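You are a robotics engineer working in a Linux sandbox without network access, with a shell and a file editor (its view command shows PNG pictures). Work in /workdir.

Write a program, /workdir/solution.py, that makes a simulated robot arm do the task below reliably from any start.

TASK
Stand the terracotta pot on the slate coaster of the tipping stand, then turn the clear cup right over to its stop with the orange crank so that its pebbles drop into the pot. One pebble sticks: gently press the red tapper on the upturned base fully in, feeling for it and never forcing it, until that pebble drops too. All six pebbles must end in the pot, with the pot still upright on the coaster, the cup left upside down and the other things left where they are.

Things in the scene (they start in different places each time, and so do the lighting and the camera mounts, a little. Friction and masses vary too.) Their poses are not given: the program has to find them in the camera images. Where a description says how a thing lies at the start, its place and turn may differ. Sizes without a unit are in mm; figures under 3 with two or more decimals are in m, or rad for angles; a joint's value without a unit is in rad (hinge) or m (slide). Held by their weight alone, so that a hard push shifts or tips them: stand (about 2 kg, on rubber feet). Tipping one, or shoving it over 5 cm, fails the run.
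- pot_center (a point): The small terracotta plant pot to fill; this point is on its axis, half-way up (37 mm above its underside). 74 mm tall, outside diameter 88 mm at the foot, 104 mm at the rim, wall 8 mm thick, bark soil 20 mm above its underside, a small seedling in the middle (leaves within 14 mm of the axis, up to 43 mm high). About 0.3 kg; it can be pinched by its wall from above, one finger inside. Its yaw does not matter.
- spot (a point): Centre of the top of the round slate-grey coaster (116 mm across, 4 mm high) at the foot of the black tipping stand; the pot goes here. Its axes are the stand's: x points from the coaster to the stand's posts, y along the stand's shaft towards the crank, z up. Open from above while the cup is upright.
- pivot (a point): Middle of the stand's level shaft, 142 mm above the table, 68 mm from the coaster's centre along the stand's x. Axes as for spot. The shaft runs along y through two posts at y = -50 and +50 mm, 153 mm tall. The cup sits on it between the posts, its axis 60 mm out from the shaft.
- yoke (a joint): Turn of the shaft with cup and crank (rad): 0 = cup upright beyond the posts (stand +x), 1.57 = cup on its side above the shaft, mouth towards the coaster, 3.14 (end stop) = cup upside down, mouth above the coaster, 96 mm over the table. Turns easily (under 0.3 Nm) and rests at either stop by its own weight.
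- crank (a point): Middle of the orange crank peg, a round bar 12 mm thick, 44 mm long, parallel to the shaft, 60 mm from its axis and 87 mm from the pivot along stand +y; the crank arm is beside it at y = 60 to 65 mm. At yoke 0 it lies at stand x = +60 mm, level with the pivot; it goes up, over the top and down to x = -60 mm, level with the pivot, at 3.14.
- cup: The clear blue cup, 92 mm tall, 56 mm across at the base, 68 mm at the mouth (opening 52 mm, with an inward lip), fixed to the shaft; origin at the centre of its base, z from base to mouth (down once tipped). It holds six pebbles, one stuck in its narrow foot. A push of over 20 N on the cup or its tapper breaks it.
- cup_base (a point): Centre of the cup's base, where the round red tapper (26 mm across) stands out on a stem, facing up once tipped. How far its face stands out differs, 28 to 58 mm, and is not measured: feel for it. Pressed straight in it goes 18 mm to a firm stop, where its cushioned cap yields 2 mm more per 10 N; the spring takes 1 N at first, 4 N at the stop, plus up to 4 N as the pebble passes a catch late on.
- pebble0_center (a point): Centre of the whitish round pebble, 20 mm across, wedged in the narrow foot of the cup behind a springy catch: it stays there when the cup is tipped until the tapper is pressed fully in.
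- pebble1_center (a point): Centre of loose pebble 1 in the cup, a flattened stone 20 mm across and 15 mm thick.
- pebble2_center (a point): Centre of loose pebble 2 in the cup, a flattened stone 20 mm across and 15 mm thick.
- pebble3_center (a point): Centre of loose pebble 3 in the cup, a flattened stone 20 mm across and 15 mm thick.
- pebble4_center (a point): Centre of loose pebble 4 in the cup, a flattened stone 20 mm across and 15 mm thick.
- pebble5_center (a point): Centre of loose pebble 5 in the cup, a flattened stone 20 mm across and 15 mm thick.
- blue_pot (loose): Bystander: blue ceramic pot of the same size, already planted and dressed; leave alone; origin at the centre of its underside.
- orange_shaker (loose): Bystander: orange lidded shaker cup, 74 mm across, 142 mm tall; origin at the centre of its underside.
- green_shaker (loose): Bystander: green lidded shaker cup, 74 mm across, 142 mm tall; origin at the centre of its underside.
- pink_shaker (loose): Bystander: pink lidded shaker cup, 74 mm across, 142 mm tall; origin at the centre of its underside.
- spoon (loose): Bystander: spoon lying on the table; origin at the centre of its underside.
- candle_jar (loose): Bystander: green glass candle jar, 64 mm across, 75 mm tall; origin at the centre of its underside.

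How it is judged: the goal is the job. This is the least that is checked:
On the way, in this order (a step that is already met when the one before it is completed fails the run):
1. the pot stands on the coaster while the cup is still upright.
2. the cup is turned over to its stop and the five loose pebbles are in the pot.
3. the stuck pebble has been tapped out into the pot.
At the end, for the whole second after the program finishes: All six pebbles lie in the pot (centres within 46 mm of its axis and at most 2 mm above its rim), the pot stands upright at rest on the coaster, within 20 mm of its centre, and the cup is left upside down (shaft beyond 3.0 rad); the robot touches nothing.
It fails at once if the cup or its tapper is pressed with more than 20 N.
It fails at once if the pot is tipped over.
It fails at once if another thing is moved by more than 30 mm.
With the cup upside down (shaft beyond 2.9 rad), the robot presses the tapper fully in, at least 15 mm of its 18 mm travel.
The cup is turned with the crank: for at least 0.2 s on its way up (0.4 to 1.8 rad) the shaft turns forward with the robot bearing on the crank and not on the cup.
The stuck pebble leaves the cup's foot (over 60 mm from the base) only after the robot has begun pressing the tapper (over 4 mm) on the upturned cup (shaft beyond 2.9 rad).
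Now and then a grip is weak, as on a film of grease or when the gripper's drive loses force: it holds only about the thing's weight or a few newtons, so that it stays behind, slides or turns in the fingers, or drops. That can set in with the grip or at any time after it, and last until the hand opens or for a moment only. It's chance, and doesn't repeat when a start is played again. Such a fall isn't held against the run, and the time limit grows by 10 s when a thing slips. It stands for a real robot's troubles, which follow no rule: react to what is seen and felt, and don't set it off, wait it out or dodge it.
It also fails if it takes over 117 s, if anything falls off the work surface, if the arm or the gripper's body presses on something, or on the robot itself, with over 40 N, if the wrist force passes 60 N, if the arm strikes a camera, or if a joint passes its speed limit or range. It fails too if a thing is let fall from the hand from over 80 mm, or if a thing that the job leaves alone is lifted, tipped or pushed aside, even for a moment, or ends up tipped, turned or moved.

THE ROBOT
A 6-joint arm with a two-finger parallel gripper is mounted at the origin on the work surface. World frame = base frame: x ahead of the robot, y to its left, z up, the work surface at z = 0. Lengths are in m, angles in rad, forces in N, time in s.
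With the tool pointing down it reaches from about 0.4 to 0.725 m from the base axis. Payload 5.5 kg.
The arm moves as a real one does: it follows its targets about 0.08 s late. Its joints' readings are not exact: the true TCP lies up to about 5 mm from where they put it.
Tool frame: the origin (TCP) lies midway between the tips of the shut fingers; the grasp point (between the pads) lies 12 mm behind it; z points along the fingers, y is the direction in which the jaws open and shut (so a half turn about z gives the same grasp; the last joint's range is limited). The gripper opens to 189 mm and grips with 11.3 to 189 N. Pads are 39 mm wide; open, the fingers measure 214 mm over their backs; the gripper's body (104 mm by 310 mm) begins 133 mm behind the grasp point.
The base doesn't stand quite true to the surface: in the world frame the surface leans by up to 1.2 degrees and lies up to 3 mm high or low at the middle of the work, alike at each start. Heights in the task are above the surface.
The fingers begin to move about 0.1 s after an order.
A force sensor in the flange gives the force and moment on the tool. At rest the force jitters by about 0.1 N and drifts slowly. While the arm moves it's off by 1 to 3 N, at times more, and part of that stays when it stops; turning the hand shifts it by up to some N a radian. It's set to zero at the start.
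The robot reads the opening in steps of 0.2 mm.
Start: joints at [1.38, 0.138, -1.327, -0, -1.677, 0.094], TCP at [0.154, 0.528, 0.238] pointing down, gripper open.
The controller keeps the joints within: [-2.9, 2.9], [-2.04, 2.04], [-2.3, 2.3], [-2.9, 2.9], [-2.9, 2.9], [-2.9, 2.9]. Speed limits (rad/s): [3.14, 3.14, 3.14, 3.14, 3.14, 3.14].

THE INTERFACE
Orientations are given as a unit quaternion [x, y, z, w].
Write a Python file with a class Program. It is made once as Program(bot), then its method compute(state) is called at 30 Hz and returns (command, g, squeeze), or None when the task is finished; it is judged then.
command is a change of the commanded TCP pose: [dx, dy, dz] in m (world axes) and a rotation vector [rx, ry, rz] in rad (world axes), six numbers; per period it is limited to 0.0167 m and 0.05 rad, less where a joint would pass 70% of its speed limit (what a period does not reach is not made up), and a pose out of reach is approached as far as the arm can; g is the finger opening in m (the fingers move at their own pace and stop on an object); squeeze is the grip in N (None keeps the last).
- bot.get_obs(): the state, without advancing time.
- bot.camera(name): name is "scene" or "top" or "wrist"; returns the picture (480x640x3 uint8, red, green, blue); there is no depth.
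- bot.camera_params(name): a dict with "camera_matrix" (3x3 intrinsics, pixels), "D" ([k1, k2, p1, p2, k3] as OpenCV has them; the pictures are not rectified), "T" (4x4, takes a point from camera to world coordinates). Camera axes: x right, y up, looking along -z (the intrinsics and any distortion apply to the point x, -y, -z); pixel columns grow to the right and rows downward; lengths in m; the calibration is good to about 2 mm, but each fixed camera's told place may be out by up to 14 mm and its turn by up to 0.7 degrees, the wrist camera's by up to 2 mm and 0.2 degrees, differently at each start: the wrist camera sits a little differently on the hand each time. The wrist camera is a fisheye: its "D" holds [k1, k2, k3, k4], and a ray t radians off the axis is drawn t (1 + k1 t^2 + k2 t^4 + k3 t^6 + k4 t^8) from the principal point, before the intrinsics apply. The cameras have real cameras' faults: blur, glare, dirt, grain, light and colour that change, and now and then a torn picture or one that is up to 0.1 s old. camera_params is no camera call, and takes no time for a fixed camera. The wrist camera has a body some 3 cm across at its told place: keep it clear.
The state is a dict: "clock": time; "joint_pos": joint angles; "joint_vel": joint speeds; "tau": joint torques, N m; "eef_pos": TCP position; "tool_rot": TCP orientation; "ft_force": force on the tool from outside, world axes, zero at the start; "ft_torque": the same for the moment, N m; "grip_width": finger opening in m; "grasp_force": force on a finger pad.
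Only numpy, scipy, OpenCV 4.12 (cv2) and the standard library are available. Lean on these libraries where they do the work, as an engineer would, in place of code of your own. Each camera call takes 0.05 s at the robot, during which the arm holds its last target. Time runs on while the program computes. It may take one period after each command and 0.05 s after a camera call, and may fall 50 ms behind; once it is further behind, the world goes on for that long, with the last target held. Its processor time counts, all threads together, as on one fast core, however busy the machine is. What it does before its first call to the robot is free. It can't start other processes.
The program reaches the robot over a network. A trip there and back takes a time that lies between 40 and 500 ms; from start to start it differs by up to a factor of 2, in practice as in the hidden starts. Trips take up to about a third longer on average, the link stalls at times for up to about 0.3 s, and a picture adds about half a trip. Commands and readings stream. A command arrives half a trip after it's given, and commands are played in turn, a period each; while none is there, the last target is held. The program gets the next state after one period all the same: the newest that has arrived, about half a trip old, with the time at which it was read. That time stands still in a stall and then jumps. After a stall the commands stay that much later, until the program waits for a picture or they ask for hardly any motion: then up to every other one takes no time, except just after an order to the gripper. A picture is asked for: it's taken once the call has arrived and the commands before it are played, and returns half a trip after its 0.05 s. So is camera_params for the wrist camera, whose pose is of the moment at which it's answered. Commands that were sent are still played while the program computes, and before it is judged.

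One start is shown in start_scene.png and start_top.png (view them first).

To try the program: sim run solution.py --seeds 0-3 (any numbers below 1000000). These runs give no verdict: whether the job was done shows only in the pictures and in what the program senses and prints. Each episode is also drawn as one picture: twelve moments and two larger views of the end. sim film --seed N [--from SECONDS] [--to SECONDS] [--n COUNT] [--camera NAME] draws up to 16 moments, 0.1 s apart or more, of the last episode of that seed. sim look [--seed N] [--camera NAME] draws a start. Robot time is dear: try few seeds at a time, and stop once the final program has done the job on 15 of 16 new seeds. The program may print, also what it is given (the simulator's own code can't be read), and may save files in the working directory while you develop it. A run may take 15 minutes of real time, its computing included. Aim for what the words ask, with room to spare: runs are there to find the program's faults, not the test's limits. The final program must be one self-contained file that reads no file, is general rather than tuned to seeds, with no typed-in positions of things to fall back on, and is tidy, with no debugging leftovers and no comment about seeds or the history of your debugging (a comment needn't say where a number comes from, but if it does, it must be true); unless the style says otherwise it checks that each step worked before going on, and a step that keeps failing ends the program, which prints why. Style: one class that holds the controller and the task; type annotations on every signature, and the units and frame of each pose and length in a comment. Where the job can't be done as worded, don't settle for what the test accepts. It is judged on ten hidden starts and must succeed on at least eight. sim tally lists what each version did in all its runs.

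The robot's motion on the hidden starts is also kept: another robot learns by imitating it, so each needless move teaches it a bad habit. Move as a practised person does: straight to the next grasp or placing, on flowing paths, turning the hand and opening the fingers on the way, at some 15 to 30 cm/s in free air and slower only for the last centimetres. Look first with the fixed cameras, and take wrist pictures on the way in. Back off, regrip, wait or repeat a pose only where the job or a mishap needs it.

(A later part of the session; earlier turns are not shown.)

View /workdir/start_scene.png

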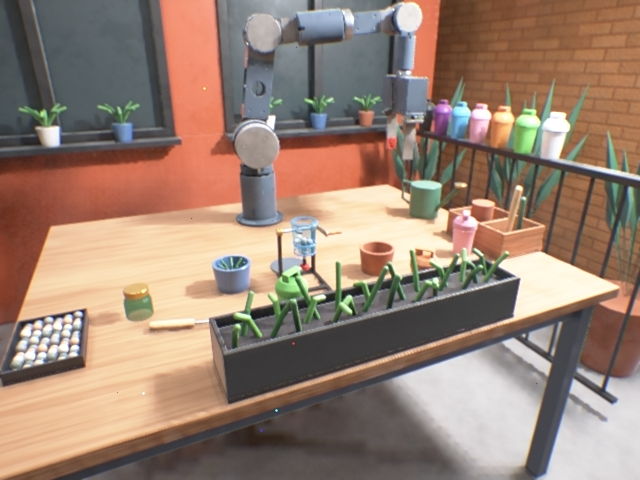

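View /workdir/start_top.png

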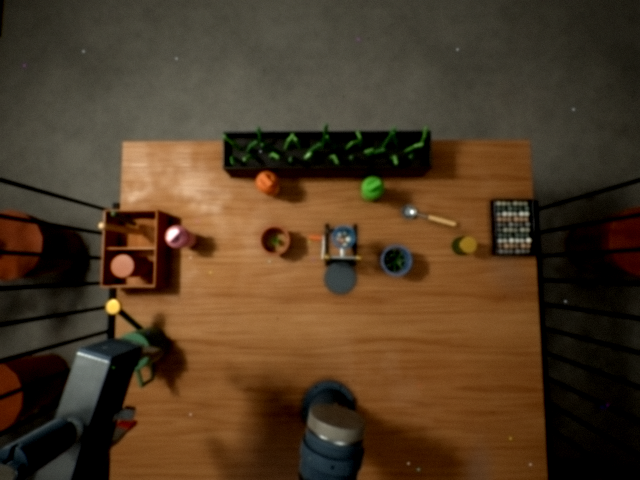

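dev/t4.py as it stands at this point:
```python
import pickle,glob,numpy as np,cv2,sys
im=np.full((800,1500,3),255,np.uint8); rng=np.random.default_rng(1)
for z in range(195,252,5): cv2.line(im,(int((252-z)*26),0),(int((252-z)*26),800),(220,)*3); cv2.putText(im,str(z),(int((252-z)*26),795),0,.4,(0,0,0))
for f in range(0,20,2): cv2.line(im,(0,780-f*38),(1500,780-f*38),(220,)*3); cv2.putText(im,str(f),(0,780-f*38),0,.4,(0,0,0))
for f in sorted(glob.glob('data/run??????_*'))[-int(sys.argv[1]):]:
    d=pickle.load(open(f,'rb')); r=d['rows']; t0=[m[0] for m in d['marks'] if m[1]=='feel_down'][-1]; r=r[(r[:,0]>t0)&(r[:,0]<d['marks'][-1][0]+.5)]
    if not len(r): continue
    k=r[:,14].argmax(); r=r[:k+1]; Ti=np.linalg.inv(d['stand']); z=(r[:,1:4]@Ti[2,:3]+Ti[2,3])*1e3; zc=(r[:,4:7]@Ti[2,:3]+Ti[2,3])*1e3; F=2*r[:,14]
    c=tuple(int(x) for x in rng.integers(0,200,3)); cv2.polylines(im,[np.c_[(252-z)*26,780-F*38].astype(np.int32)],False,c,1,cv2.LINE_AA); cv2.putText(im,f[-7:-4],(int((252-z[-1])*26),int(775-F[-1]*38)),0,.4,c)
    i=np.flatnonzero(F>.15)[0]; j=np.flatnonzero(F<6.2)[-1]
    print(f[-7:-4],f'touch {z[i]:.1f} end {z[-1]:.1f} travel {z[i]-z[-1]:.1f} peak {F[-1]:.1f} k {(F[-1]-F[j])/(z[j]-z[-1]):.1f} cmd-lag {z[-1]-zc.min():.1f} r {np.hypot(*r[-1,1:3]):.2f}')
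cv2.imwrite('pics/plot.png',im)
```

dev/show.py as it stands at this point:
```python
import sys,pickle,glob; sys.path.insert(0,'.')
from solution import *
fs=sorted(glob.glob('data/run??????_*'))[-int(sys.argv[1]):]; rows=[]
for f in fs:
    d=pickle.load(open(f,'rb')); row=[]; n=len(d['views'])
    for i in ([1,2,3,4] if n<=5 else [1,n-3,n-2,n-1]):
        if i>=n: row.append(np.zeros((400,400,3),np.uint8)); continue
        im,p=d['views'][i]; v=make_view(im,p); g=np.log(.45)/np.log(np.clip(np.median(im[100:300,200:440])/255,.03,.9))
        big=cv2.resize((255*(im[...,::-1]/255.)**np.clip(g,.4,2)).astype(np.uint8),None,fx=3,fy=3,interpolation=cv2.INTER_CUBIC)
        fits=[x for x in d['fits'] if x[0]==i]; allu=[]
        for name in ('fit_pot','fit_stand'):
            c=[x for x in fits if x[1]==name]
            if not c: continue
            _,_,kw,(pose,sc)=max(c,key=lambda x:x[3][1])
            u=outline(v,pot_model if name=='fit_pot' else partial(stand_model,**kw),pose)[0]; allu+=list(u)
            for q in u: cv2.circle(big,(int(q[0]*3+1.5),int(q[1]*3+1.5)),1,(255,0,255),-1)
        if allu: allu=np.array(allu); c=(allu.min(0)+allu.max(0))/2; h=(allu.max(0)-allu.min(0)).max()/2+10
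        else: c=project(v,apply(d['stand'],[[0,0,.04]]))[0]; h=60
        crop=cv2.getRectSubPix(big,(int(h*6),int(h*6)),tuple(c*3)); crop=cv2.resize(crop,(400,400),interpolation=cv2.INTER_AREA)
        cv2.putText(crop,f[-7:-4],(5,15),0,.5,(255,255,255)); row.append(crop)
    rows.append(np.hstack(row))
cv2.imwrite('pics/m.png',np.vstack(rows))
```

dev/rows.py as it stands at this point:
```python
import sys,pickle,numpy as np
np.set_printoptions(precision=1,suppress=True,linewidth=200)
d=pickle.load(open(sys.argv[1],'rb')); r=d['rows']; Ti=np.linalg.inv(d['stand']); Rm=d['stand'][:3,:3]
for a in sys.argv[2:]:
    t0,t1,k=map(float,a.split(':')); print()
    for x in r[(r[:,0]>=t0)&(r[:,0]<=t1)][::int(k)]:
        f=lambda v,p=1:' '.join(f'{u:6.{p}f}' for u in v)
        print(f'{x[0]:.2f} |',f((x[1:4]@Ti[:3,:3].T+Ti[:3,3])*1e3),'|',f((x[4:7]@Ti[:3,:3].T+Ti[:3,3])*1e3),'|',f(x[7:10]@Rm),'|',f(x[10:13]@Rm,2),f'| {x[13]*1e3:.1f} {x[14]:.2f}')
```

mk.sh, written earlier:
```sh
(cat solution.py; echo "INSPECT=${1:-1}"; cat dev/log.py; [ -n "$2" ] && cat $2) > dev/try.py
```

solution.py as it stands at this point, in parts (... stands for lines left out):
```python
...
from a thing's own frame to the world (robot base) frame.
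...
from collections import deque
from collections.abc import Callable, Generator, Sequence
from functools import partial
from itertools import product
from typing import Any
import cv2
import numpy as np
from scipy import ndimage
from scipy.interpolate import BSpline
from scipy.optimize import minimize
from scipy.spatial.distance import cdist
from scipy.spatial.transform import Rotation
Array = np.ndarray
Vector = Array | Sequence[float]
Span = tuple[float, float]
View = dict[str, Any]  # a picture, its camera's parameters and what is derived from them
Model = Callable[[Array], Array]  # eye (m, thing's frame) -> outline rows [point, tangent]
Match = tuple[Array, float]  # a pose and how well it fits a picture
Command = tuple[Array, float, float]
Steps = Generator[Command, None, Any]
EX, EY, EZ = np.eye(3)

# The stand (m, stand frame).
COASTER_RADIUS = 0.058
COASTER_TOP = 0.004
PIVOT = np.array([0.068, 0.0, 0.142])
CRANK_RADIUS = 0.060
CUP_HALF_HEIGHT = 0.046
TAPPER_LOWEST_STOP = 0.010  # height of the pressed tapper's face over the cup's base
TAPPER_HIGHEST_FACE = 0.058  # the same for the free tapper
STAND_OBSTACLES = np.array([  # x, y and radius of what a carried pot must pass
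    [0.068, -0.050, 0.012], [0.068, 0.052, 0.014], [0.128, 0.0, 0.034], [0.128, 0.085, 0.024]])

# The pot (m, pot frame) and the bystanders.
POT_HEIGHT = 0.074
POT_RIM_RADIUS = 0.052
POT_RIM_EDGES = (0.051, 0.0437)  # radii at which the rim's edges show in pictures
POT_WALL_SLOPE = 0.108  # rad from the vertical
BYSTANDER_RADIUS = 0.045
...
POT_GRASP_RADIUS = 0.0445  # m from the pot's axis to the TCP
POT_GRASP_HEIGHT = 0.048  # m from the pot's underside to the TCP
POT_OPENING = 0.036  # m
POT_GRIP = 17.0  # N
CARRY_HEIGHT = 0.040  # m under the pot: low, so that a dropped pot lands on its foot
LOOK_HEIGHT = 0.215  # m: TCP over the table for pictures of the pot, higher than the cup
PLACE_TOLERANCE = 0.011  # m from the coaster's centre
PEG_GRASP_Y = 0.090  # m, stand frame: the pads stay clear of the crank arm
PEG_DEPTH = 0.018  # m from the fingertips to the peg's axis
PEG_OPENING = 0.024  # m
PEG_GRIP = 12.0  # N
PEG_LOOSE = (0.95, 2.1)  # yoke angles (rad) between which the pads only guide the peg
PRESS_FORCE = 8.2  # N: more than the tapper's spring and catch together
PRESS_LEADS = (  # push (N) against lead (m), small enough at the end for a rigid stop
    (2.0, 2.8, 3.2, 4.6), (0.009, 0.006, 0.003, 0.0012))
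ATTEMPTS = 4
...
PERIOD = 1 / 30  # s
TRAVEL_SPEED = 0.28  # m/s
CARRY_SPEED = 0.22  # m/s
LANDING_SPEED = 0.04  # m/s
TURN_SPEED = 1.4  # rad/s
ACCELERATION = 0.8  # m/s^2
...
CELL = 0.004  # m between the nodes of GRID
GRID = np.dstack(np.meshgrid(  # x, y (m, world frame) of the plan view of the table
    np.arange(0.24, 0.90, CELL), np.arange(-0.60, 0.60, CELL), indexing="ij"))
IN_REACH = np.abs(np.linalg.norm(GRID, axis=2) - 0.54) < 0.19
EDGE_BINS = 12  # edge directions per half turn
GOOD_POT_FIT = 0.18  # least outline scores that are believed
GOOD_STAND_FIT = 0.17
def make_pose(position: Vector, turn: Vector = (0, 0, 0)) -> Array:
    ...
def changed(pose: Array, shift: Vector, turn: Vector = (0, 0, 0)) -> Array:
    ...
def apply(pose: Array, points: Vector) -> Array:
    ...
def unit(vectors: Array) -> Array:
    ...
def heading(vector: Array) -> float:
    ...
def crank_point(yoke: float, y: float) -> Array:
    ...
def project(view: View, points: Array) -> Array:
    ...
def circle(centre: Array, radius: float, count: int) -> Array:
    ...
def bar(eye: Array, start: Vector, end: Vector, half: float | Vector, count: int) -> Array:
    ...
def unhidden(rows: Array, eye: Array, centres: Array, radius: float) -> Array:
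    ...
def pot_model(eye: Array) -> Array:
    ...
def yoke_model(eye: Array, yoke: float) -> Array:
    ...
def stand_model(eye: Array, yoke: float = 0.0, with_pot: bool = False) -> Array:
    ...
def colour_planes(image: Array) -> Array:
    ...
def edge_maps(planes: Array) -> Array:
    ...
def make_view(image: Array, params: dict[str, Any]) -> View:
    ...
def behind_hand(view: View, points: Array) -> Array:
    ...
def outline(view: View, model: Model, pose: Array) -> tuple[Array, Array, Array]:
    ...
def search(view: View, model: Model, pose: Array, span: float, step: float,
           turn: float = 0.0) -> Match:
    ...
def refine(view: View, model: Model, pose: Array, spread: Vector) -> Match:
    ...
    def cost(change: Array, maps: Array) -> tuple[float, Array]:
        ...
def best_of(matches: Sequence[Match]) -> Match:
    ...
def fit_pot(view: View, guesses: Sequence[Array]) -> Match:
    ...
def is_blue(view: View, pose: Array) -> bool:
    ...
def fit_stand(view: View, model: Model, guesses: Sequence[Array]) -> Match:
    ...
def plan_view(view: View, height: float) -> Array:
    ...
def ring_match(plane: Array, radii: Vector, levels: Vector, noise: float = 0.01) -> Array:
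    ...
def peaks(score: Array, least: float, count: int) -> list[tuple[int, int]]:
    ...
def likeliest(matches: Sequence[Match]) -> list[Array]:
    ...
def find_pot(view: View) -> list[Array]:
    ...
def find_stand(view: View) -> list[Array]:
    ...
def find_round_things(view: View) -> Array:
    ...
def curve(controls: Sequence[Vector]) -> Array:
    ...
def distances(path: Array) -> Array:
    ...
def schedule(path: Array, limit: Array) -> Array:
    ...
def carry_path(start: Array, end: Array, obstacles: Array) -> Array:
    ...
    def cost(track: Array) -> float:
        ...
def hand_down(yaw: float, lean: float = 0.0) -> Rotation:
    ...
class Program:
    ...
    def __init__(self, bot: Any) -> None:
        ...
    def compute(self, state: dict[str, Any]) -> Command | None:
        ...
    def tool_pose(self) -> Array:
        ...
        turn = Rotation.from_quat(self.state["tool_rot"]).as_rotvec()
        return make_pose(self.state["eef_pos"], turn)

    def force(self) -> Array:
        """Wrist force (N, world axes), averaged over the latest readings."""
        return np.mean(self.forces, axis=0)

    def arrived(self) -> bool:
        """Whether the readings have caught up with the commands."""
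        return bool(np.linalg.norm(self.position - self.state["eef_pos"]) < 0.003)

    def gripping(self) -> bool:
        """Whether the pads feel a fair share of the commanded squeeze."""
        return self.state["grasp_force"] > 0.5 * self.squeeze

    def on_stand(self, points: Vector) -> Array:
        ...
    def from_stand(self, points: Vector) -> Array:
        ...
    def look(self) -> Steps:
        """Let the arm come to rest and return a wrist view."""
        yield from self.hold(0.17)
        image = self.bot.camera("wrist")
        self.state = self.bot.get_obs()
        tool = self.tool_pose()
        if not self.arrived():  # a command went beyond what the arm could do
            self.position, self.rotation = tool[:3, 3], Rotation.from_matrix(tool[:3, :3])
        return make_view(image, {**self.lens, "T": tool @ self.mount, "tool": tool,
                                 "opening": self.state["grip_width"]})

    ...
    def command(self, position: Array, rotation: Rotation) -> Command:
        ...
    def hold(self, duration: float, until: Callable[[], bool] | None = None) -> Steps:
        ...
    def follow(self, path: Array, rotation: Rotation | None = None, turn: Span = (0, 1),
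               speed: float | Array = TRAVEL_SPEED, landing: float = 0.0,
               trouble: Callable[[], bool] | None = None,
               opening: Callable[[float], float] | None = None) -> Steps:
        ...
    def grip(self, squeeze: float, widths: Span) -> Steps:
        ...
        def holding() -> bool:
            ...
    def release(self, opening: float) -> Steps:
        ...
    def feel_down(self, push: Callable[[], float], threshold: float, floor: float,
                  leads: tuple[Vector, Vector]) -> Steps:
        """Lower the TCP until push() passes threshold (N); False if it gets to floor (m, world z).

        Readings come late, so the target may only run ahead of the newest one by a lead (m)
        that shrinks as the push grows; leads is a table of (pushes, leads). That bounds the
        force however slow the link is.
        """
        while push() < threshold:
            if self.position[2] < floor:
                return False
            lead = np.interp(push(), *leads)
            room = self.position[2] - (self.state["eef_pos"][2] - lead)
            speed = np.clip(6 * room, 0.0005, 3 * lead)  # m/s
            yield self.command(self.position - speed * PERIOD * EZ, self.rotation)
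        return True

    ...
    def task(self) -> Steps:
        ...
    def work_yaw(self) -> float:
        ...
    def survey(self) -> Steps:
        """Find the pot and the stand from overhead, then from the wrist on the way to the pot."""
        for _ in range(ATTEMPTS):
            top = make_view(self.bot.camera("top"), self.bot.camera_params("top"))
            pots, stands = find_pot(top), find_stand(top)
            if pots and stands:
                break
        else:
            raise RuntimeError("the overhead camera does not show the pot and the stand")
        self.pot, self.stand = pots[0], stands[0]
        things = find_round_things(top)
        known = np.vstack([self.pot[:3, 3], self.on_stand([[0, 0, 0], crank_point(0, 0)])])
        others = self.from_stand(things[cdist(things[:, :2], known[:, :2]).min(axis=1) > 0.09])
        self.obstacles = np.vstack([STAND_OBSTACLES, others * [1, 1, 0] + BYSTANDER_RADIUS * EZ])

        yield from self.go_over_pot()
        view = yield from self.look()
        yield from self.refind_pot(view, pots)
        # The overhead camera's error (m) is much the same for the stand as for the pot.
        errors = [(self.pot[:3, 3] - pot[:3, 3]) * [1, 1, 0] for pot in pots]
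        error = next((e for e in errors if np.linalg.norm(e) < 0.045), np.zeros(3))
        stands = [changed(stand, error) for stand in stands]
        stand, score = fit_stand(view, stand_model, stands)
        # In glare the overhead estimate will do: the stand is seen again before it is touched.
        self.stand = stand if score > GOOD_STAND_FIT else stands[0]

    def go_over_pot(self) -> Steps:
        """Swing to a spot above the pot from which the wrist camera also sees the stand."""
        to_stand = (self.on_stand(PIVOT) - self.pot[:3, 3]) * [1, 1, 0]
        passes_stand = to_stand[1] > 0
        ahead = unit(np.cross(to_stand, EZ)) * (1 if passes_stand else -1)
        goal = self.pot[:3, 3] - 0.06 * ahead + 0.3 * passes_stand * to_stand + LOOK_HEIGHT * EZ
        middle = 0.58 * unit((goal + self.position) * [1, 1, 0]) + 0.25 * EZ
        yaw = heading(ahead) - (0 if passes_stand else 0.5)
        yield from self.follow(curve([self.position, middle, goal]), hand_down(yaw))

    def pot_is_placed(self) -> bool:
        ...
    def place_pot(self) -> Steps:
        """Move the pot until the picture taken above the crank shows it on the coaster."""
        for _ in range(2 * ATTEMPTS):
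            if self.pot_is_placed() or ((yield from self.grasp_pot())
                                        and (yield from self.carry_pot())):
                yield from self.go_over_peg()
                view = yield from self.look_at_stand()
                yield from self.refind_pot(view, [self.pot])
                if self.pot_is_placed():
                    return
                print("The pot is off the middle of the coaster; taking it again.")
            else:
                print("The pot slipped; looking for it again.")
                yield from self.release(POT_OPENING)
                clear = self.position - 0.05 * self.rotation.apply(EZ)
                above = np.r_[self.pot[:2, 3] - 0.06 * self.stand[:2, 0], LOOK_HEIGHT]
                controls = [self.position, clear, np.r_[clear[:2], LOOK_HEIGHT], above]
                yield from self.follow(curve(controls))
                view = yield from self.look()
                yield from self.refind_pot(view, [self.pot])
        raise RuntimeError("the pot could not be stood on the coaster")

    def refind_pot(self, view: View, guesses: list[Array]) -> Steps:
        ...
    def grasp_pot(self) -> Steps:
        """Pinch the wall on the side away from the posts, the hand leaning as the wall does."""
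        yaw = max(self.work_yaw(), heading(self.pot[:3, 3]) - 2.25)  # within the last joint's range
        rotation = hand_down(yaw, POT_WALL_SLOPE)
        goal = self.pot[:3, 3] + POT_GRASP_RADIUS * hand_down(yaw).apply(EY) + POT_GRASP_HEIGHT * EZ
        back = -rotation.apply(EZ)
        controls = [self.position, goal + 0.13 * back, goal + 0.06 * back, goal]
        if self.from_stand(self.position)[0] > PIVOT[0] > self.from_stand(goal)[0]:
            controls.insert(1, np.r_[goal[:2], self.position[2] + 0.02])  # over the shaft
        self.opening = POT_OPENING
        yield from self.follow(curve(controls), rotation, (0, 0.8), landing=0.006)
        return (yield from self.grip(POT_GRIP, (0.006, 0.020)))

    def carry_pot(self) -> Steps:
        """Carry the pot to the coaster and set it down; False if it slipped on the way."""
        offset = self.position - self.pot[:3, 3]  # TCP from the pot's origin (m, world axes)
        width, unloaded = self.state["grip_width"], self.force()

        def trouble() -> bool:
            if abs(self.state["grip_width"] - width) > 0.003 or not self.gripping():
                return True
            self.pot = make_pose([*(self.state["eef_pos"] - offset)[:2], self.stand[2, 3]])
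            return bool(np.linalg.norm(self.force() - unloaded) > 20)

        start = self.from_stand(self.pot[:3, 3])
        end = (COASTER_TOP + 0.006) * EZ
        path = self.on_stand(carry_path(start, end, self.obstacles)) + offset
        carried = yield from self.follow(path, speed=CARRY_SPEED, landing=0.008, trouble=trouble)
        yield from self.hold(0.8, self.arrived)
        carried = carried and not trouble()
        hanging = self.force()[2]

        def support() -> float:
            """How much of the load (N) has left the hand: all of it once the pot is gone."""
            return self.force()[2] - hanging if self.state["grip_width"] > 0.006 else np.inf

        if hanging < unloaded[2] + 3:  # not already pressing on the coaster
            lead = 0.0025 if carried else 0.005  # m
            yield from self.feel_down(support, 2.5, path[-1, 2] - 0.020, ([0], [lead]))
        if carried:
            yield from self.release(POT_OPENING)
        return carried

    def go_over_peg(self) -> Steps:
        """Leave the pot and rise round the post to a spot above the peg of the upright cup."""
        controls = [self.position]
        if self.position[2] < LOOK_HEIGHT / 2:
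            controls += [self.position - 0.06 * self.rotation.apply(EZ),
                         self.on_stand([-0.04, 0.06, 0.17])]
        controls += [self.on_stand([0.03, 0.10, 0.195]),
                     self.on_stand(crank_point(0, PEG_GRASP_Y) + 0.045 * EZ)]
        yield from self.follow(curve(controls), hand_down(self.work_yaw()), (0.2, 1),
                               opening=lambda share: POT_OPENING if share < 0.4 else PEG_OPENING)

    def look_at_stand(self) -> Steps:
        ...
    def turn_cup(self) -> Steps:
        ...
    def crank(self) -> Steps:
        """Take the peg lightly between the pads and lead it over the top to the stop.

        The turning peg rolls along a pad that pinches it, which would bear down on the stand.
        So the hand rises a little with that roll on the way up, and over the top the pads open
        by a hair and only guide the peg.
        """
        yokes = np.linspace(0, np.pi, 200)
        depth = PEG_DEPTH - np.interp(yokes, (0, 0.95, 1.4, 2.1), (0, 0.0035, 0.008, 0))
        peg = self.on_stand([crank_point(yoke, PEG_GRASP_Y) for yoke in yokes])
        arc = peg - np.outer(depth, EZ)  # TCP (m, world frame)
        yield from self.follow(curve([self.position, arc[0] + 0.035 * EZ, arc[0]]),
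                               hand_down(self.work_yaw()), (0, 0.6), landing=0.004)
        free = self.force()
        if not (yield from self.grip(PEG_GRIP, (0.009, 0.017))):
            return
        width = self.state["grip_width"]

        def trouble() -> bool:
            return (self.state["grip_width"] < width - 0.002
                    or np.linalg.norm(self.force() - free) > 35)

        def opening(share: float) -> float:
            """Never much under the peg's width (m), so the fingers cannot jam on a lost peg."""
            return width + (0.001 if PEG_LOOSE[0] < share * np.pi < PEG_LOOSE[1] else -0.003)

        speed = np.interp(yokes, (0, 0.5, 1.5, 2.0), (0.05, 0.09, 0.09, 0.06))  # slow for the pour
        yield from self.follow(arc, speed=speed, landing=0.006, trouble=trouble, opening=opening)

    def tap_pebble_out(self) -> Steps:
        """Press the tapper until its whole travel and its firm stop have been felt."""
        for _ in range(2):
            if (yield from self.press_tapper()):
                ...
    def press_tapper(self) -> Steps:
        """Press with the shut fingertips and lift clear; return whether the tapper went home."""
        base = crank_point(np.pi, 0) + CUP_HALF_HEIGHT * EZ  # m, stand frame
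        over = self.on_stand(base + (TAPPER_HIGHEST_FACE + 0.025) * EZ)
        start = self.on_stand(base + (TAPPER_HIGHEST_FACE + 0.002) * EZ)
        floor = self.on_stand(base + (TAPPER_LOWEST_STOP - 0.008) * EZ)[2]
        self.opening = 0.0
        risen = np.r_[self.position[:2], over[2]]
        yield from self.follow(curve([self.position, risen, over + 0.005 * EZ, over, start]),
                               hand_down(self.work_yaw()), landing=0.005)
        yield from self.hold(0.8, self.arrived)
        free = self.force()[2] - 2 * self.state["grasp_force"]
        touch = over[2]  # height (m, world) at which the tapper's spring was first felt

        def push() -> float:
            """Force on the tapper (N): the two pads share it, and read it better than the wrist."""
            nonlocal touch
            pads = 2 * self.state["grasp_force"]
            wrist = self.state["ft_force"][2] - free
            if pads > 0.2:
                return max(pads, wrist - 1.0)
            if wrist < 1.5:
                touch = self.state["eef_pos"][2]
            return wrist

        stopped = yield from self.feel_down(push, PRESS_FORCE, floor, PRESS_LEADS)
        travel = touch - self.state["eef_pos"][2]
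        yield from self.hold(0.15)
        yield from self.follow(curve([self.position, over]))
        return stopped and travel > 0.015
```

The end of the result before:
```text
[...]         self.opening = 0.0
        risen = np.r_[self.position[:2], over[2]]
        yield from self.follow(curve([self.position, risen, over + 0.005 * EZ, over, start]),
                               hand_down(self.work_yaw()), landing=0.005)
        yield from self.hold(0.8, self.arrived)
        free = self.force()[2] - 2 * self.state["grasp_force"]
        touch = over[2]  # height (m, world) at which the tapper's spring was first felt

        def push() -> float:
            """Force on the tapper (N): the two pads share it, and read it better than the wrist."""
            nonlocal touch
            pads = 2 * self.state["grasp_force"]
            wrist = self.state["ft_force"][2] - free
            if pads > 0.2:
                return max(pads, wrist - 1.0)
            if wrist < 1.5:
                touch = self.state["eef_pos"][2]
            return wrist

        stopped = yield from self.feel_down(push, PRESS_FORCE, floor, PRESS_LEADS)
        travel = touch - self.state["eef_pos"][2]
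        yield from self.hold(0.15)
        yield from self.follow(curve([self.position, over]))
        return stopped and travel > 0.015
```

```bash
cd /workdir; python3 - <<'E'
s=open('solution.py').read()
def rep(a,b):
    global s
    assert s.count(a)==1,a
    s=s.replace(a,b)
rep("""    def arrived(self) -> bool:
        \"\"\"Whether the readings have caught up with the commands.\"\"\"
        return bool(np.linalg.norm(self.position - self.state["eef_pos"]) < 0.003)""",
"""    def arrived(self, within: float = 0.003) -> bool:
        \"\"\"Whether the readings have caught up with the commands, to within (m).\"\"\"
        return bool(np.linalg.norm(self.position - self.state["eef_pos"]) < within)""")
rep("if not self.arrived():  #","if not self.arrived(0.008):  #")
rep("""                view = yield from self.look()
                yield from self.refind_pot(view, [self.pot])""","""                view = yield from self.look()
                yield from self.refind_pot(view, [self.pot, *find_pot(view)])""")
rep("""That bounds the
        force however slow the link is.""","""Beyond the lead it
        only creeps, which keeps the force low on a slow or stalled link.""")
rep("""        middle = 0.58 *""","""        # The swing bows outwards round the base (m, world frame).
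        middle = 0.58 *""")
rep("""        to_stand = (self.on_stand(PIVOT) - self.pot[:3, 3]) * [1, 1, 0]
""","""        to_stand = (self.on_stand(PIVOT) - self.pot[:3, 3]) * [1, 1, 0]  # m, world axes
""")
rep("""        self.pot, self.stand = pots[0], stands[0]
""","""        self.pot, self.stand = pots[0], stands[0]
        # Round things over 0.09 m from the pot, the coaster and the cup are bystanders.
""")
rep("""                clear = self.position - 0.05 * self.rotation.apply(EZ)
""","""                clear = self.position - 0.05 * self.rotation.apply(EZ)  # TCP points (m, world)
""")
rep("""        rotation = hand_down(yaw, POT_WALL_SLOPE)
""","""        rotation = hand_down(yaw, POT_WALL_SLOPE)
        # The grasp and the way to it: TCP points (m, world frame).
""")
rep("""        start = self.from_stand(self.pot[:3, 3])
""","""        start = self.from_stand(self.pot[:3, 3])  # the pot's origin (m, stand frame), as is end
""")
rep("""        controls = [self.position]
""","""        controls = [self.position]  # TCP points (m, world frame)
""")
rep("""        depth = PEG_DEPTH -""","""        # How far (m) behind the fingertips the peg is, at each yoke angle.
        depth = PEG_DEPTH -""")
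rep("""        speed = np.interp(yokes, (0, 0.5, 1.5, 2.0), (0.05, 0.09, 0.09, 0.06))  # slow for the pour
""","""        speed = np.interp(yokes, (0, 0.5, 1.5, 2.0), (0.05, 0.09, 0.09, 0.06))  # m/s; pour slowly
""")
rep("""        over = self.on_stand(base + (TAPPER_HIGHEST""","""        # Where the fingertips come over the tapper, start to feel and give up (m, world frame).
        over = self.on_stand(base + (TAPPER_HIGHEST""")
rep("""        return stopped and travel > 0.015""","""        return stopped and travel > TAPPER_TRAVEL - 0.002""")
rep("""TAPPER_LOWEST_STOP =""","""TAPPER_TRAVEL = 0.018
TAPPER_LOWEST_STOP =""")
open('solution.py','w').write(s)
E
awk 'length>100' solution.py; sh dev/mk.sh 1; sim run dev/try.py --seeds 54,49,87 | grep -v drawn; python3 dev/t4.py 3; python3 dev/show.py 3
```

View /workdir/pics/m.png

```text
seed 54: ran (32.39 s, 0.67 s of it while the program computed)
  peaks (forces smoothed over 0.04 s; joint_speed as a share of its limit): {'wrist_N': 16.84, 'joint_speed': 0.5}
  printed:
         fit_pot [0.3911 0.288  0.0048]  0.45
         fit_stand [ 0.5709 -0.0785 -0.0031] [-0.226  -0.0067  0.0167] 0.45
         feel time 0.5
    6.0-9.7 carry_pot True dF max [4.1 7.4 9.6]
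         fit_stand [ 0.572  -0.0806  0.0015] [-0.2087 -0.0062  0.0178] 0.38
         fit_pot [ 0.5712 -0.0778  0.0043]  0.45
    12.0-16.4 crank None dF max [ 9.   4.6 11.7]
         fit_stand [ 0.5735 -0.0807  0.0019] [-0.2112 -0.0076  0.0169] 0.42
         pad peak N 12.3
    18.0-25.6 press_tapper True dF max [ 6.5  4.1 11.1]
    Done: the pot is on the coaster, the cup is turned and the tapper was pressed home.
    end 25.6 pot off [-0.0028  0.0025  0.0024]
    data/run218963_db3.pkl
seed 49: ran (31.91 s, 0.66 s of it while the program computed)
  peaks (forces smoothed over 0.04 s; joint_speed as a share of its limit): {'wrist_N': 21.29, 'joint_speed': 0.5}
  printed:
         fit_pot [ 0.5519  0.1758 -0.0001]  0.36
         fit_stand [ 0.5085 -0.0817 -0.0014] [-0.079  -0.0145  0.0172] 0.39
         feel time 2.7
    5.8-11.1 carry_pot True dF max [4.7 6.  9.6]
         fit_stand [ 0.5099 -0.083   0.0012] [-0.0763 -0.0162  0.0159] 0.36
         fit_pot [ 0.5082 -0.0814  0.004 ]  0.41
    13.2-17.6 crank None dF max [13.1  4.1  9.5]
         fit_stand [ 0.5066 -0.0838  0.0022] [-0.0852 -0.0157  0.0195] 0.38
         pad peak N 20.8
    19.0-25.3 press_tapper True dF max [ 4.3  4.4 19.8]
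    Done: the pot is on the coaster, the cup is turned and the tapper was pressed home.
    end 25.3 pot off [0.0014 0.0025 0.0017]
    data/run218963_888.pkl
seed 87: ran (39.46 s, 1.1 s of it while the program computed)
  peaks (forces smoothed over 0.04 s; joint_speed as a share of its limit): {'wrist_N': 11.4, 'joint_speed': 0.45}
  printed:
         fit_pot [ 0.4831 -0.3601 -0.0041]  0.19
         fit_stand [0.4772 0.0441 0.0001] [-0.3568 -0.0021  0.0117] 0.15
         feel time 16.2
    7.5-27.9 carry_pot True dF max [ 6.9  4.  12.2]
         fit_stand [0.479  0.0468 0.0007] [-0.3651  0.0024  0.0131] 0.17
         fit_pot [0.4821 0.0497 0.0049]  0.2
    30.0-34.5 crank None dF max [11.9  2.7 14.2]
         fit_stand [0.4812 0.0483 0.0012] [-0.3594 -0.0007  0.022 ] 0.16
         fit_stand [0.4812 0.0486 0.0015] [-0.3602 -0.0008  0.0241] 0.16
         fit_stand [0.4806 0.048  0.0016] [-0.3619  0.0005  0.0202] 0.15
         fit_stand [0.4811 0.0478 0.0005] [-0.3579 -0.0017  0.0192] 0.16
    STOPPED the stand is not seen where it was
    data/run218987_9d5.pkl
3 run
888 touch 216.3 end 198.7 travel 17.6 peak 20.8 k 30.0 cmd-lag 1.8 r 0.52
db3 touch 220.0 end 200.4 travel 19.6 peak 12.3 k 27.7 cmd-lag 0.9 r 0.59
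Traceback (most recent call last):
  File "/workdir/dev/t4.py", line 10, in <module>
    i=np.flatnonzero(F>.15)[0]; j=np.flatnonzero(F<6.2)[-1]
                                  ~~~~~~~~~~~~~~~~~~~~~^^^^
IndexError: index -1 is out of bounds for axis 0 with size 0
```

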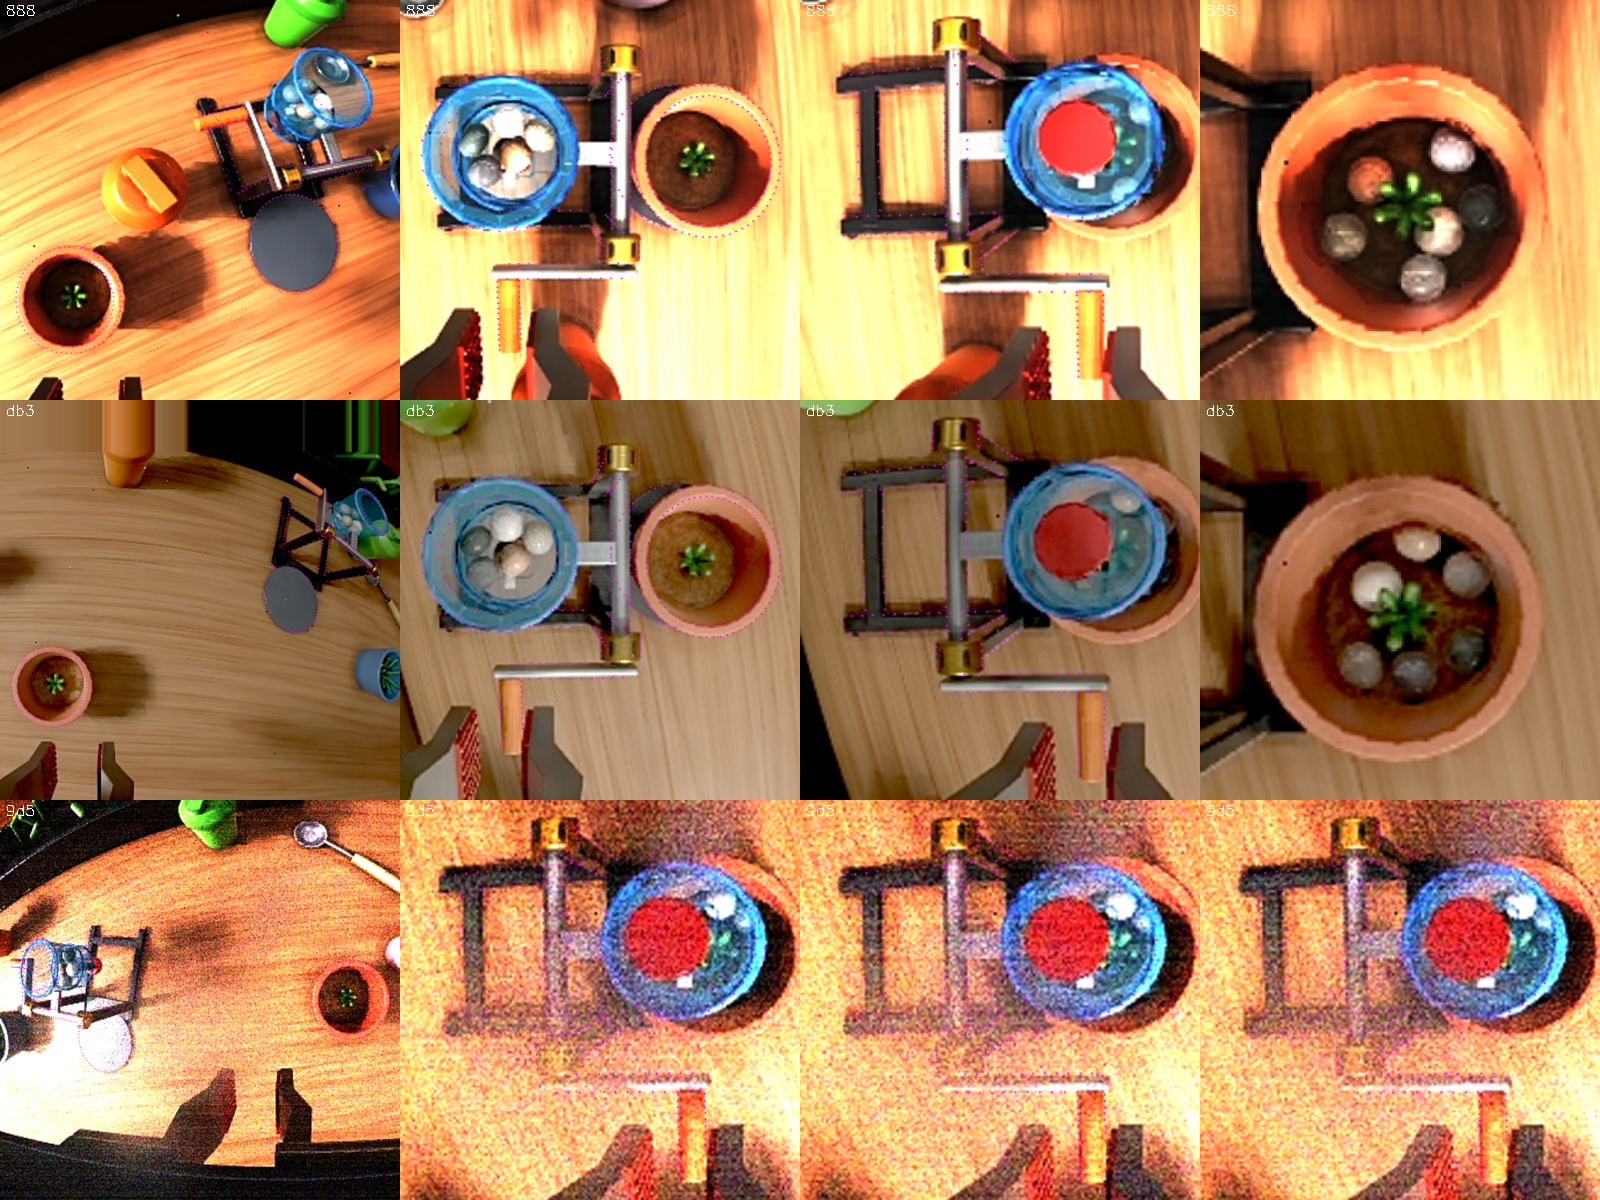

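```bash
cd /workdir; python3 dev/rows.py data/run218963_888.pkl 22.4:25.0:2 | cut -c1-8,22-30,44-80,100-; python3 dev/rows.py data/run218987_9d5.pkl 10:13:5 13:28.5:25; python3 dev/rows.py data/run218963_888.pkl 7.8:11.3:5
```

```text

22.40 |   226.8 |6  219.7 |    2.1    2.4    0.2 |  -0 0.4 0.00
22.47 |   225.8 |6  218.7 |    1.4    2.2    0.2 |   0 0.4 0.00
22.53 |   224.8 |6  217.7 |    1.6    2.3    0.6 |  -0 0.4 0.00
22.62 |   223.4 |6  216.6 |    1.5    2.3    0.2 |  -0 0.4 0.00
22.69 |   222.5 |6  215.6 |    1.3    2.7   -0.1 |   0 0.4 0.00
22.76 |   221.4 |7  214.5 |    1.2    3.2    0.4 |  -0 0.4 0.00
22.82 |   220.4 |7  213.5 |    1.9    2.2   -0.2 |  -0 0.4 0.00
22.88 |   219.5 |7  212.5 |    1.8    2.0   -0.1 |   0 0.4 0.00
22.96 |   218.4 |7  211.5 |    1.6    2.1   -0.0 |   0 0.4 0.00
23.02 |   217.4 |7  210.5 |    1.7    2.4    0.7 |  -0 0.4 0.00
23.09 |   216.3 |8  209.4 |    1.6    2.6    0.7 |   0 0.4 0.12
23.15 |   215.4 |8  208.4 |    1.9    2.4    0.9 |   0 0.4 0.31
23.22 |   214.4 |8  207.4 |    1.7    2.5    1.4 |   0 0.4 0.61
23.30 |   213.2 |8  206.3 |    1.3    2.3    1.8 |   0 0.4 0.87
23.36 |   212.3 |8  205.4 |    1.8    2.9    2.3 |   0 0.4 0.95
23.43 |   211.3 |9  204.4 |    1.9    3.1    1.7 |   0 0.4 1.02
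23.48 |   210.4 |9  203.5 |    1.9    3.1    2.4 |   0 0.4 1.08
23.50 |   210.1 |9  202.9 |    2.2    3.5    2.7 |   0 0.4 1.09
23.60 |   208.6 |9  202.3 |    2.2    3.3    2.6 |   0 0.4 1.17
23.68 |   207.4 |9  201.6 |    2.0    3.8    2.8 |   0 0.4 1.23
23.76 |   206.2 |9  200.9 |    1.9    4.6    2.9 |   0 0.4 1.30
23.77 |   205.9 |9  200.3 |    2.3    4.9    2.9 |   0 0.4 1.31
23.89 |   204.3 |9  199.5 |    2.4    4.9    2.5 |   0 0.4 1.36
23.96 |   203.6 |0  198.8 |    2.6    4.7    3.1 |   0 0.4 1.39
24.02 |   203.0 |0  198.3 |    2.5    5.2    3.9 |   0 0.4 1.41
24.05 |   202.7 |0  197.8 |    2.6    4.9    3.3 |   0 0.4 1.41
24.14 |   201.8 |0  197.4 |    2.7    4.6    3.6 |   0 0.4 1.46
24.22 |   201.0 |0  197.1 |    2.9    5.2    3.2 |   0 0.4 1.51
24.28 |   200.3 |0  197.0 |    2.6    4.7    3.7 |   0 0.4 1.57
24.35 |   199.6 |0  197.0 |    2.9    4.3    3.0 |   0 0.4 1.63
24.42 |   199.1 |0  196.9 |    2.8    6.3    8.9 |   1 0.4 4.66
24.48 |   199.0 |0  196.9 |    1.8    6.4   13.3 |   1 0.4 6.60
24.56 |   198.8 |0  197.0 |    0.6    6.6   17.4 |   1 0.4 8.61
24.62 |   198.8 |0  198.2 |    0.1    6.8   20.1 |   1 0.4 9.83
24.69 |   198.7 |9  201.8 |   -0.2    6.8   20.8 |   1 0.4 10.39
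24.76 |   198.8 |8  208.9 |   -0.0    6.7   21.1 |   1 0.4 10.37
24.82 |   198.7 |7  219.6 |   -0.3    6.8   21.0 |   1 0.4 10.29
24.89 |   198.7 |5  233.1 |   -0.3    6.7   21.0 |   1 0.4 10.28
24.95 |   198.7 |3  246.7 |    0.1    6.7   20.9 |   1 0.4 10.28
25.00 |   199.4 |2  257.8 |    6.2    5.0    1.8 |   0 0.4 1.90

10.18 | -106.4 -110.2   91.1 |  -67.6  -24.2   82.7 |   -1.9   -0.1   -3.3 |   0.04   0.58   0.01 | 12.2 16.63
10.33 |  -94.7  -82.0   90.9 |  -52.7   -1.3   78.6 |   -3.0   -0.9   -3.9 |  -0.19   0.65  -0.00 | 12.2 16.63
10.51 |  -77.6  -49.2   90.6 |  -49.0    4.1   66.1 |   -1.7    1.3   -3.7 |   0.03   0.53   0.01 | 12.2 16.63
10.65 |  -61.8  -23.1   89.6 |  -48.9    4.2   59.0 |   -0.4    1.0   -3.8 |   0.17   0.42   0.03 | 12.2 16.63
10.83 |  -47.0   -0.8   83.6 |  -48.9    4.1   57.1 |    0.2    3.3   -2.2 |   0.33   0.29   0.06 | 12.2 16.63
11.02 |  -39.9    6.3   74.7 |  -48.9    4.1   57.1 |   -0.4    2.0   -3.6 |   0.17   0.27   0.04 | 12.2 16.62
11.17 |  -40.9    5.4   67.9 |  -48.9    4.1   57.1 |   -0.9    1.0   -4.3 |  -0.02   0.57   0.00 | 12.2 16.63
11.34 |  -41.9    4.4   65.0 |  -48.9    4.1   57.1 |   -0.5    0.8   -3.0 |  -0.01   0.56   0.01 | 12.2 16.63
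11.52 |  -42.3    4.1   64.4 |  -48.9    4.1   57.1 |   -0.9    1.3   -2.8 |  -0.00   0.54  -0.00 | 12.2 16.63
11.67 |  -42.5    4.0   64.1 |  -48.9    4.1   57.1 |   -1.0    1.2   -3.3 |  -0.01   0.53   0.01 | 12.2 16.63
11.84 |  -42.6    3.9   64.0 |  -48.9    4.1   57.0 |   -0.6    1.2   -3.4 |  -0.02   0.53   0.00 | 12.2 16.63
12.02 |  -42.6    3.9   64.0 |  -48.9    4.1   56.9 |   -0.5    1.0   -3.1 |  -0.01   0.54   0.00 | 12.2 16.63
12.18 |  -42.6    3.9   63.9 |  -48.9    4.1   56.8 |   -1.0    1.1   -3.1 |  -0.01   0.53   0.01 | 12.2 16.63
12.35 |  -42.6    3.9   63.8 |  -48.9    4.1   56.8 |   -1.0    1.1   -3.3 |  -0.01   0.52   0.01 | 12.2 16.63
12.51 |  -42.6    3.9   63.7 |  -48.9    4.1   56.7 |   -0.9    1.0   -3.3 |  -0.01   0.52   0.00 | 12.2 16.63
12.68 |  -42.6    3.9   63.6 |  -48.9    4.1   56.6 |   -0.7    0.9   -3.2 |  -0.01   0.53   0.00 | 12.2 16.63
12.83 |  -42.6    3.8   63.5 |  -48.9    4.1   56.5 |   -0.8    0.9   -2.9 |  -0.01   0.53   0.01 | 12.2 16.63
12.96 |  -42.6    3.9   63.5 |  -48.9    4.1   56.4 |   -1.0    1.0   -3.1 |  -0.01   0.53   0.01 | 12.2 16.63

13.07 |  -42.6    3.9   63.4 |  -48.9    4.1   56.4 |   -0.8    1.1   -3.3 |  -0.01   0.53   0.00 | 12.2 16.63
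13.91 |  -42.6    3.9   63.0 |  -48.9    4.1   56.0 |   -0.6    1.2   -3.0 |  -0.02   0.53   0.01 | 12.2 16.63
14.67 |  -42.6    3.9   62.6 |  -48.9    4.1   55.6 |   -0.7    1.3   -3.1 |  -0.01   0.53   0.00 | 12.2 16.63
15.53 |  -42.4    4.0   62.4 |  -48.9    4.1   55.1 |   -1.3    1.8   -3.5 |   0.11   0.54   0.03 | 12.2 16.64
16.41 |  -42.3    3.7   61.8 |  -48.9    4.1   54.7 |   -1.0    0.8   -3.0 |  -0.00   0.52   0.01 | 12.2 16.63
17.24 |  -42.7    3.6   61.2 |  -48.9    4.1   54.3 |   -1.3    0.5   -3.1 |  -0.01   0.51   0.01 | 12.2 16.63
18.02 |  -42.4    3.9   61.1 |  -48.9    4.1   53.9 |   -1.3    0.8   -3.7 |  -0.00   0.51   0.02 | 12.2 16.63
18.92 |  -42.6    3.7   60.4 |  -48.9    4.1   53.5 |   -1.0    0.9   -3.0 |   0.00   0.52   0.01 | 12.2 16.63
19.73 |  -42.6    4.3   60.3 |  -48.9    4.1   53.1 |   -0.8    0.9   -3.3 |  -0.01   0.52   0.01 | 12.2 16.63
20.57 |  -42.8    3.9   59.5 |  -48.9    4.1   52.6 |   -1.0    1.0   -3.3 |  -0.00   0.52   0.01 | 12.2 16.63
21.42 |  -42.8    3.8   59.0 |  -48.9    4.1   52.2 |   -1.0    0.9   -3.1 |  -0.01   0.54   0.01 | 12.2 16.63
22.23 |  -42.7    3.9   58.8 |  -48.9    4.1   51.8 |   -1.3    0.4   -3.3 |   0.00   0.51   0.01 | 12.2 16.63
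23.03 |  -42.9    3.8   58.3 |  -48.9    4.1   51.4 |   -1.0    0.8   -3.3 |   0.00   0.52   0.01 | 12.2 16.63
23.92 |  -42.7    3.9   58.0 |  -48.9    4.1   51.0 |   -1.8    0.2   -3.6 |  -0.09   0.61   0.00 | 12.2 16.63
24.73 |  -42.3    3.7   57.6 |  -48.9    4.1   50.6 |   -0.8    1.4   -3.1 |  -0.02   0.52   0.01 | 12.2 16.63
25.57 |  -42.3    3.8   57.2 |  -48.9    4.0   50.1 |   -0.9    1.8   -3.6 |   0.01   0.50   0.01 | 12.2 16.62
26.37 |  -42.4    3.6   56.8 |  -48.9    4.0   49.7 |   -2.1    1.1   -2.5 |  -0.07   0.71   0.00 | 12.2 16.64
27.22 |  -42.5    3.6   56.3 |  -48.9    4.0   49.3 |   -1.3    1.2   -1.4 |   0.03   0.47   0.02 | 12.2 16.62
28.08 |  -42.1    3.9   56.1 |  -49.7    4.3   57.1 |   -0.9    1.1    0.6 |  -0.07   0.20   0.02 | 20.5 0.00

7.80 |  -57.4   19.9   82.5 |  -42.0    2.9   62.0 |    2.0    0.5   -2.4 |  -0.23   0.44   0.08 | 12.4 17.38
7.96 |  -45.5    4.8   76.9 |  -42.0    2.9   56.1 |    3.4    0.2   -0.5 |  -0.29   0.25   0.08 | 12.4 17.38
8.12 |  -37.8    3.2   67.7 |  -42.0    2.9   55.0 |    3.2    2.2   -2.2 |  -0.00   0.37   0.09 | 12.4 17.38
8.28 |  -39.9    3.2   59.3 |  -42.0    2.9   55.0 |    1.8    2.4   -3.7 |   0.01   0.61   0.10 | 12.4 17.39
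8.44 |  -41.1    3.1   56.4 |  -42.0    2.9   54.5 |    1.4    2.2   -3.2 |   0.01   0.59   0.09 | 12.4 17.39
8.63 |  -41.6    3.0   55.8 |  -42.0    2.8   53.8 |    1.8    2.8   -2.8 |   0.00   0.56   0.10 | 12.4 17.39
8.63 |  -41.6    3.0   55.8 |  -42.1    2.8   53.4 |    1.8    2.8   -2.8 |   0.00   0.56   0.10 | 12.4 17.39
8.95 |  -41.9    3.0   54.7 |  -42.1    2.8   52.7 |    2.2    2.4   -2.7 |  -0.00   0.56   0.10 | 12.4 17.39
9.13 |  -42.0    3.0   54.1 |  -42.1    2.8   52.1 |    2.1    2.2   -2.6 |   0.01   0.54   0.11 | 12.4 17.39
9.30 |  -42.0    3.0   53.4 |  -42.1    2.8   51.5 |    2.0    2.7   -2.5 |   0.01   0.54   0.11 | 12.4 17.39
9.47 |  -42.0    3.0   52.8 |  -42.1    2.8   50.8 |    1.9    2.8   -2.5 |   0.00   0.55   0.10 | 12.4 17.39
9.63 |  -42.0    2.9   52.2 |  -42.1    2.8   50.2 |    1.9    2.3   -2.4 |   0.01   0.54   0.10 | 12.4 17.39
9.79 |  -42.0    2.9   51.6 |  -42.1    2.8   49.6 |    1.8    2.3   -2.3 |   0.00   0.54   0.09 | 12.4 17.39
9.95 |  -42.0    2.9   51.0 |  -42.1    2.8   49.0 |    1.8    2.2   -2.5 |   0.00   0.55   0.09 | 12.4 17.39
10.12 |  -42.0    2.9   50.3 |  -42.1    2.7   48.4 |    1.8    2.6   -2.3 |   0.01   0.53   0.10 | 12.4 17.39
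10.30 |  -42.1    2.9   49.7 |  -42.1    2.7   47.7 |    1.7    2.8   -2.3 |   0.01   0.53   0.11 | 12.4 17.39
10.45 |  -42.1    2.9   49.1 |  -42.2    2.7   47.1 |    1.7    2.6   -2.3 |   0.00   0.53   0.10 | 12.4 17.39
10.62 |  -42.1    2.9   48.5 |  -42.2    2.7   46.5 |    1.6    2.4   -2.4 |   0.01   0.55   0.09 | 12.4 17.39
10.79 |  -42.1    2.9   47.8 |  -42.2    2.7   45.8 |    0.9    2.6   -1.1 |   0.01   0.62   0.10 | 12.4 17.37
10.96 |  -42.1    2.9   47.3 |  -42.2    2.7   45.6 |    0.3    2.0   -0.3 |   0.02   0.74   0.09 | 12.4 17.37
11.14 |  -42.2    2.8   46.6 |  -42.2    2.7   46.1 |   -1.3    2.6    2.3 |   0.06   0.97   0.10 | 12.4 17.42
11.28 |  -42.1    2.8   46.5 |  -43.2    3.3   57.5 |   -4.4    3.0   11.1 |   0.15   1.63   0.08 | 12.4 17.46
```

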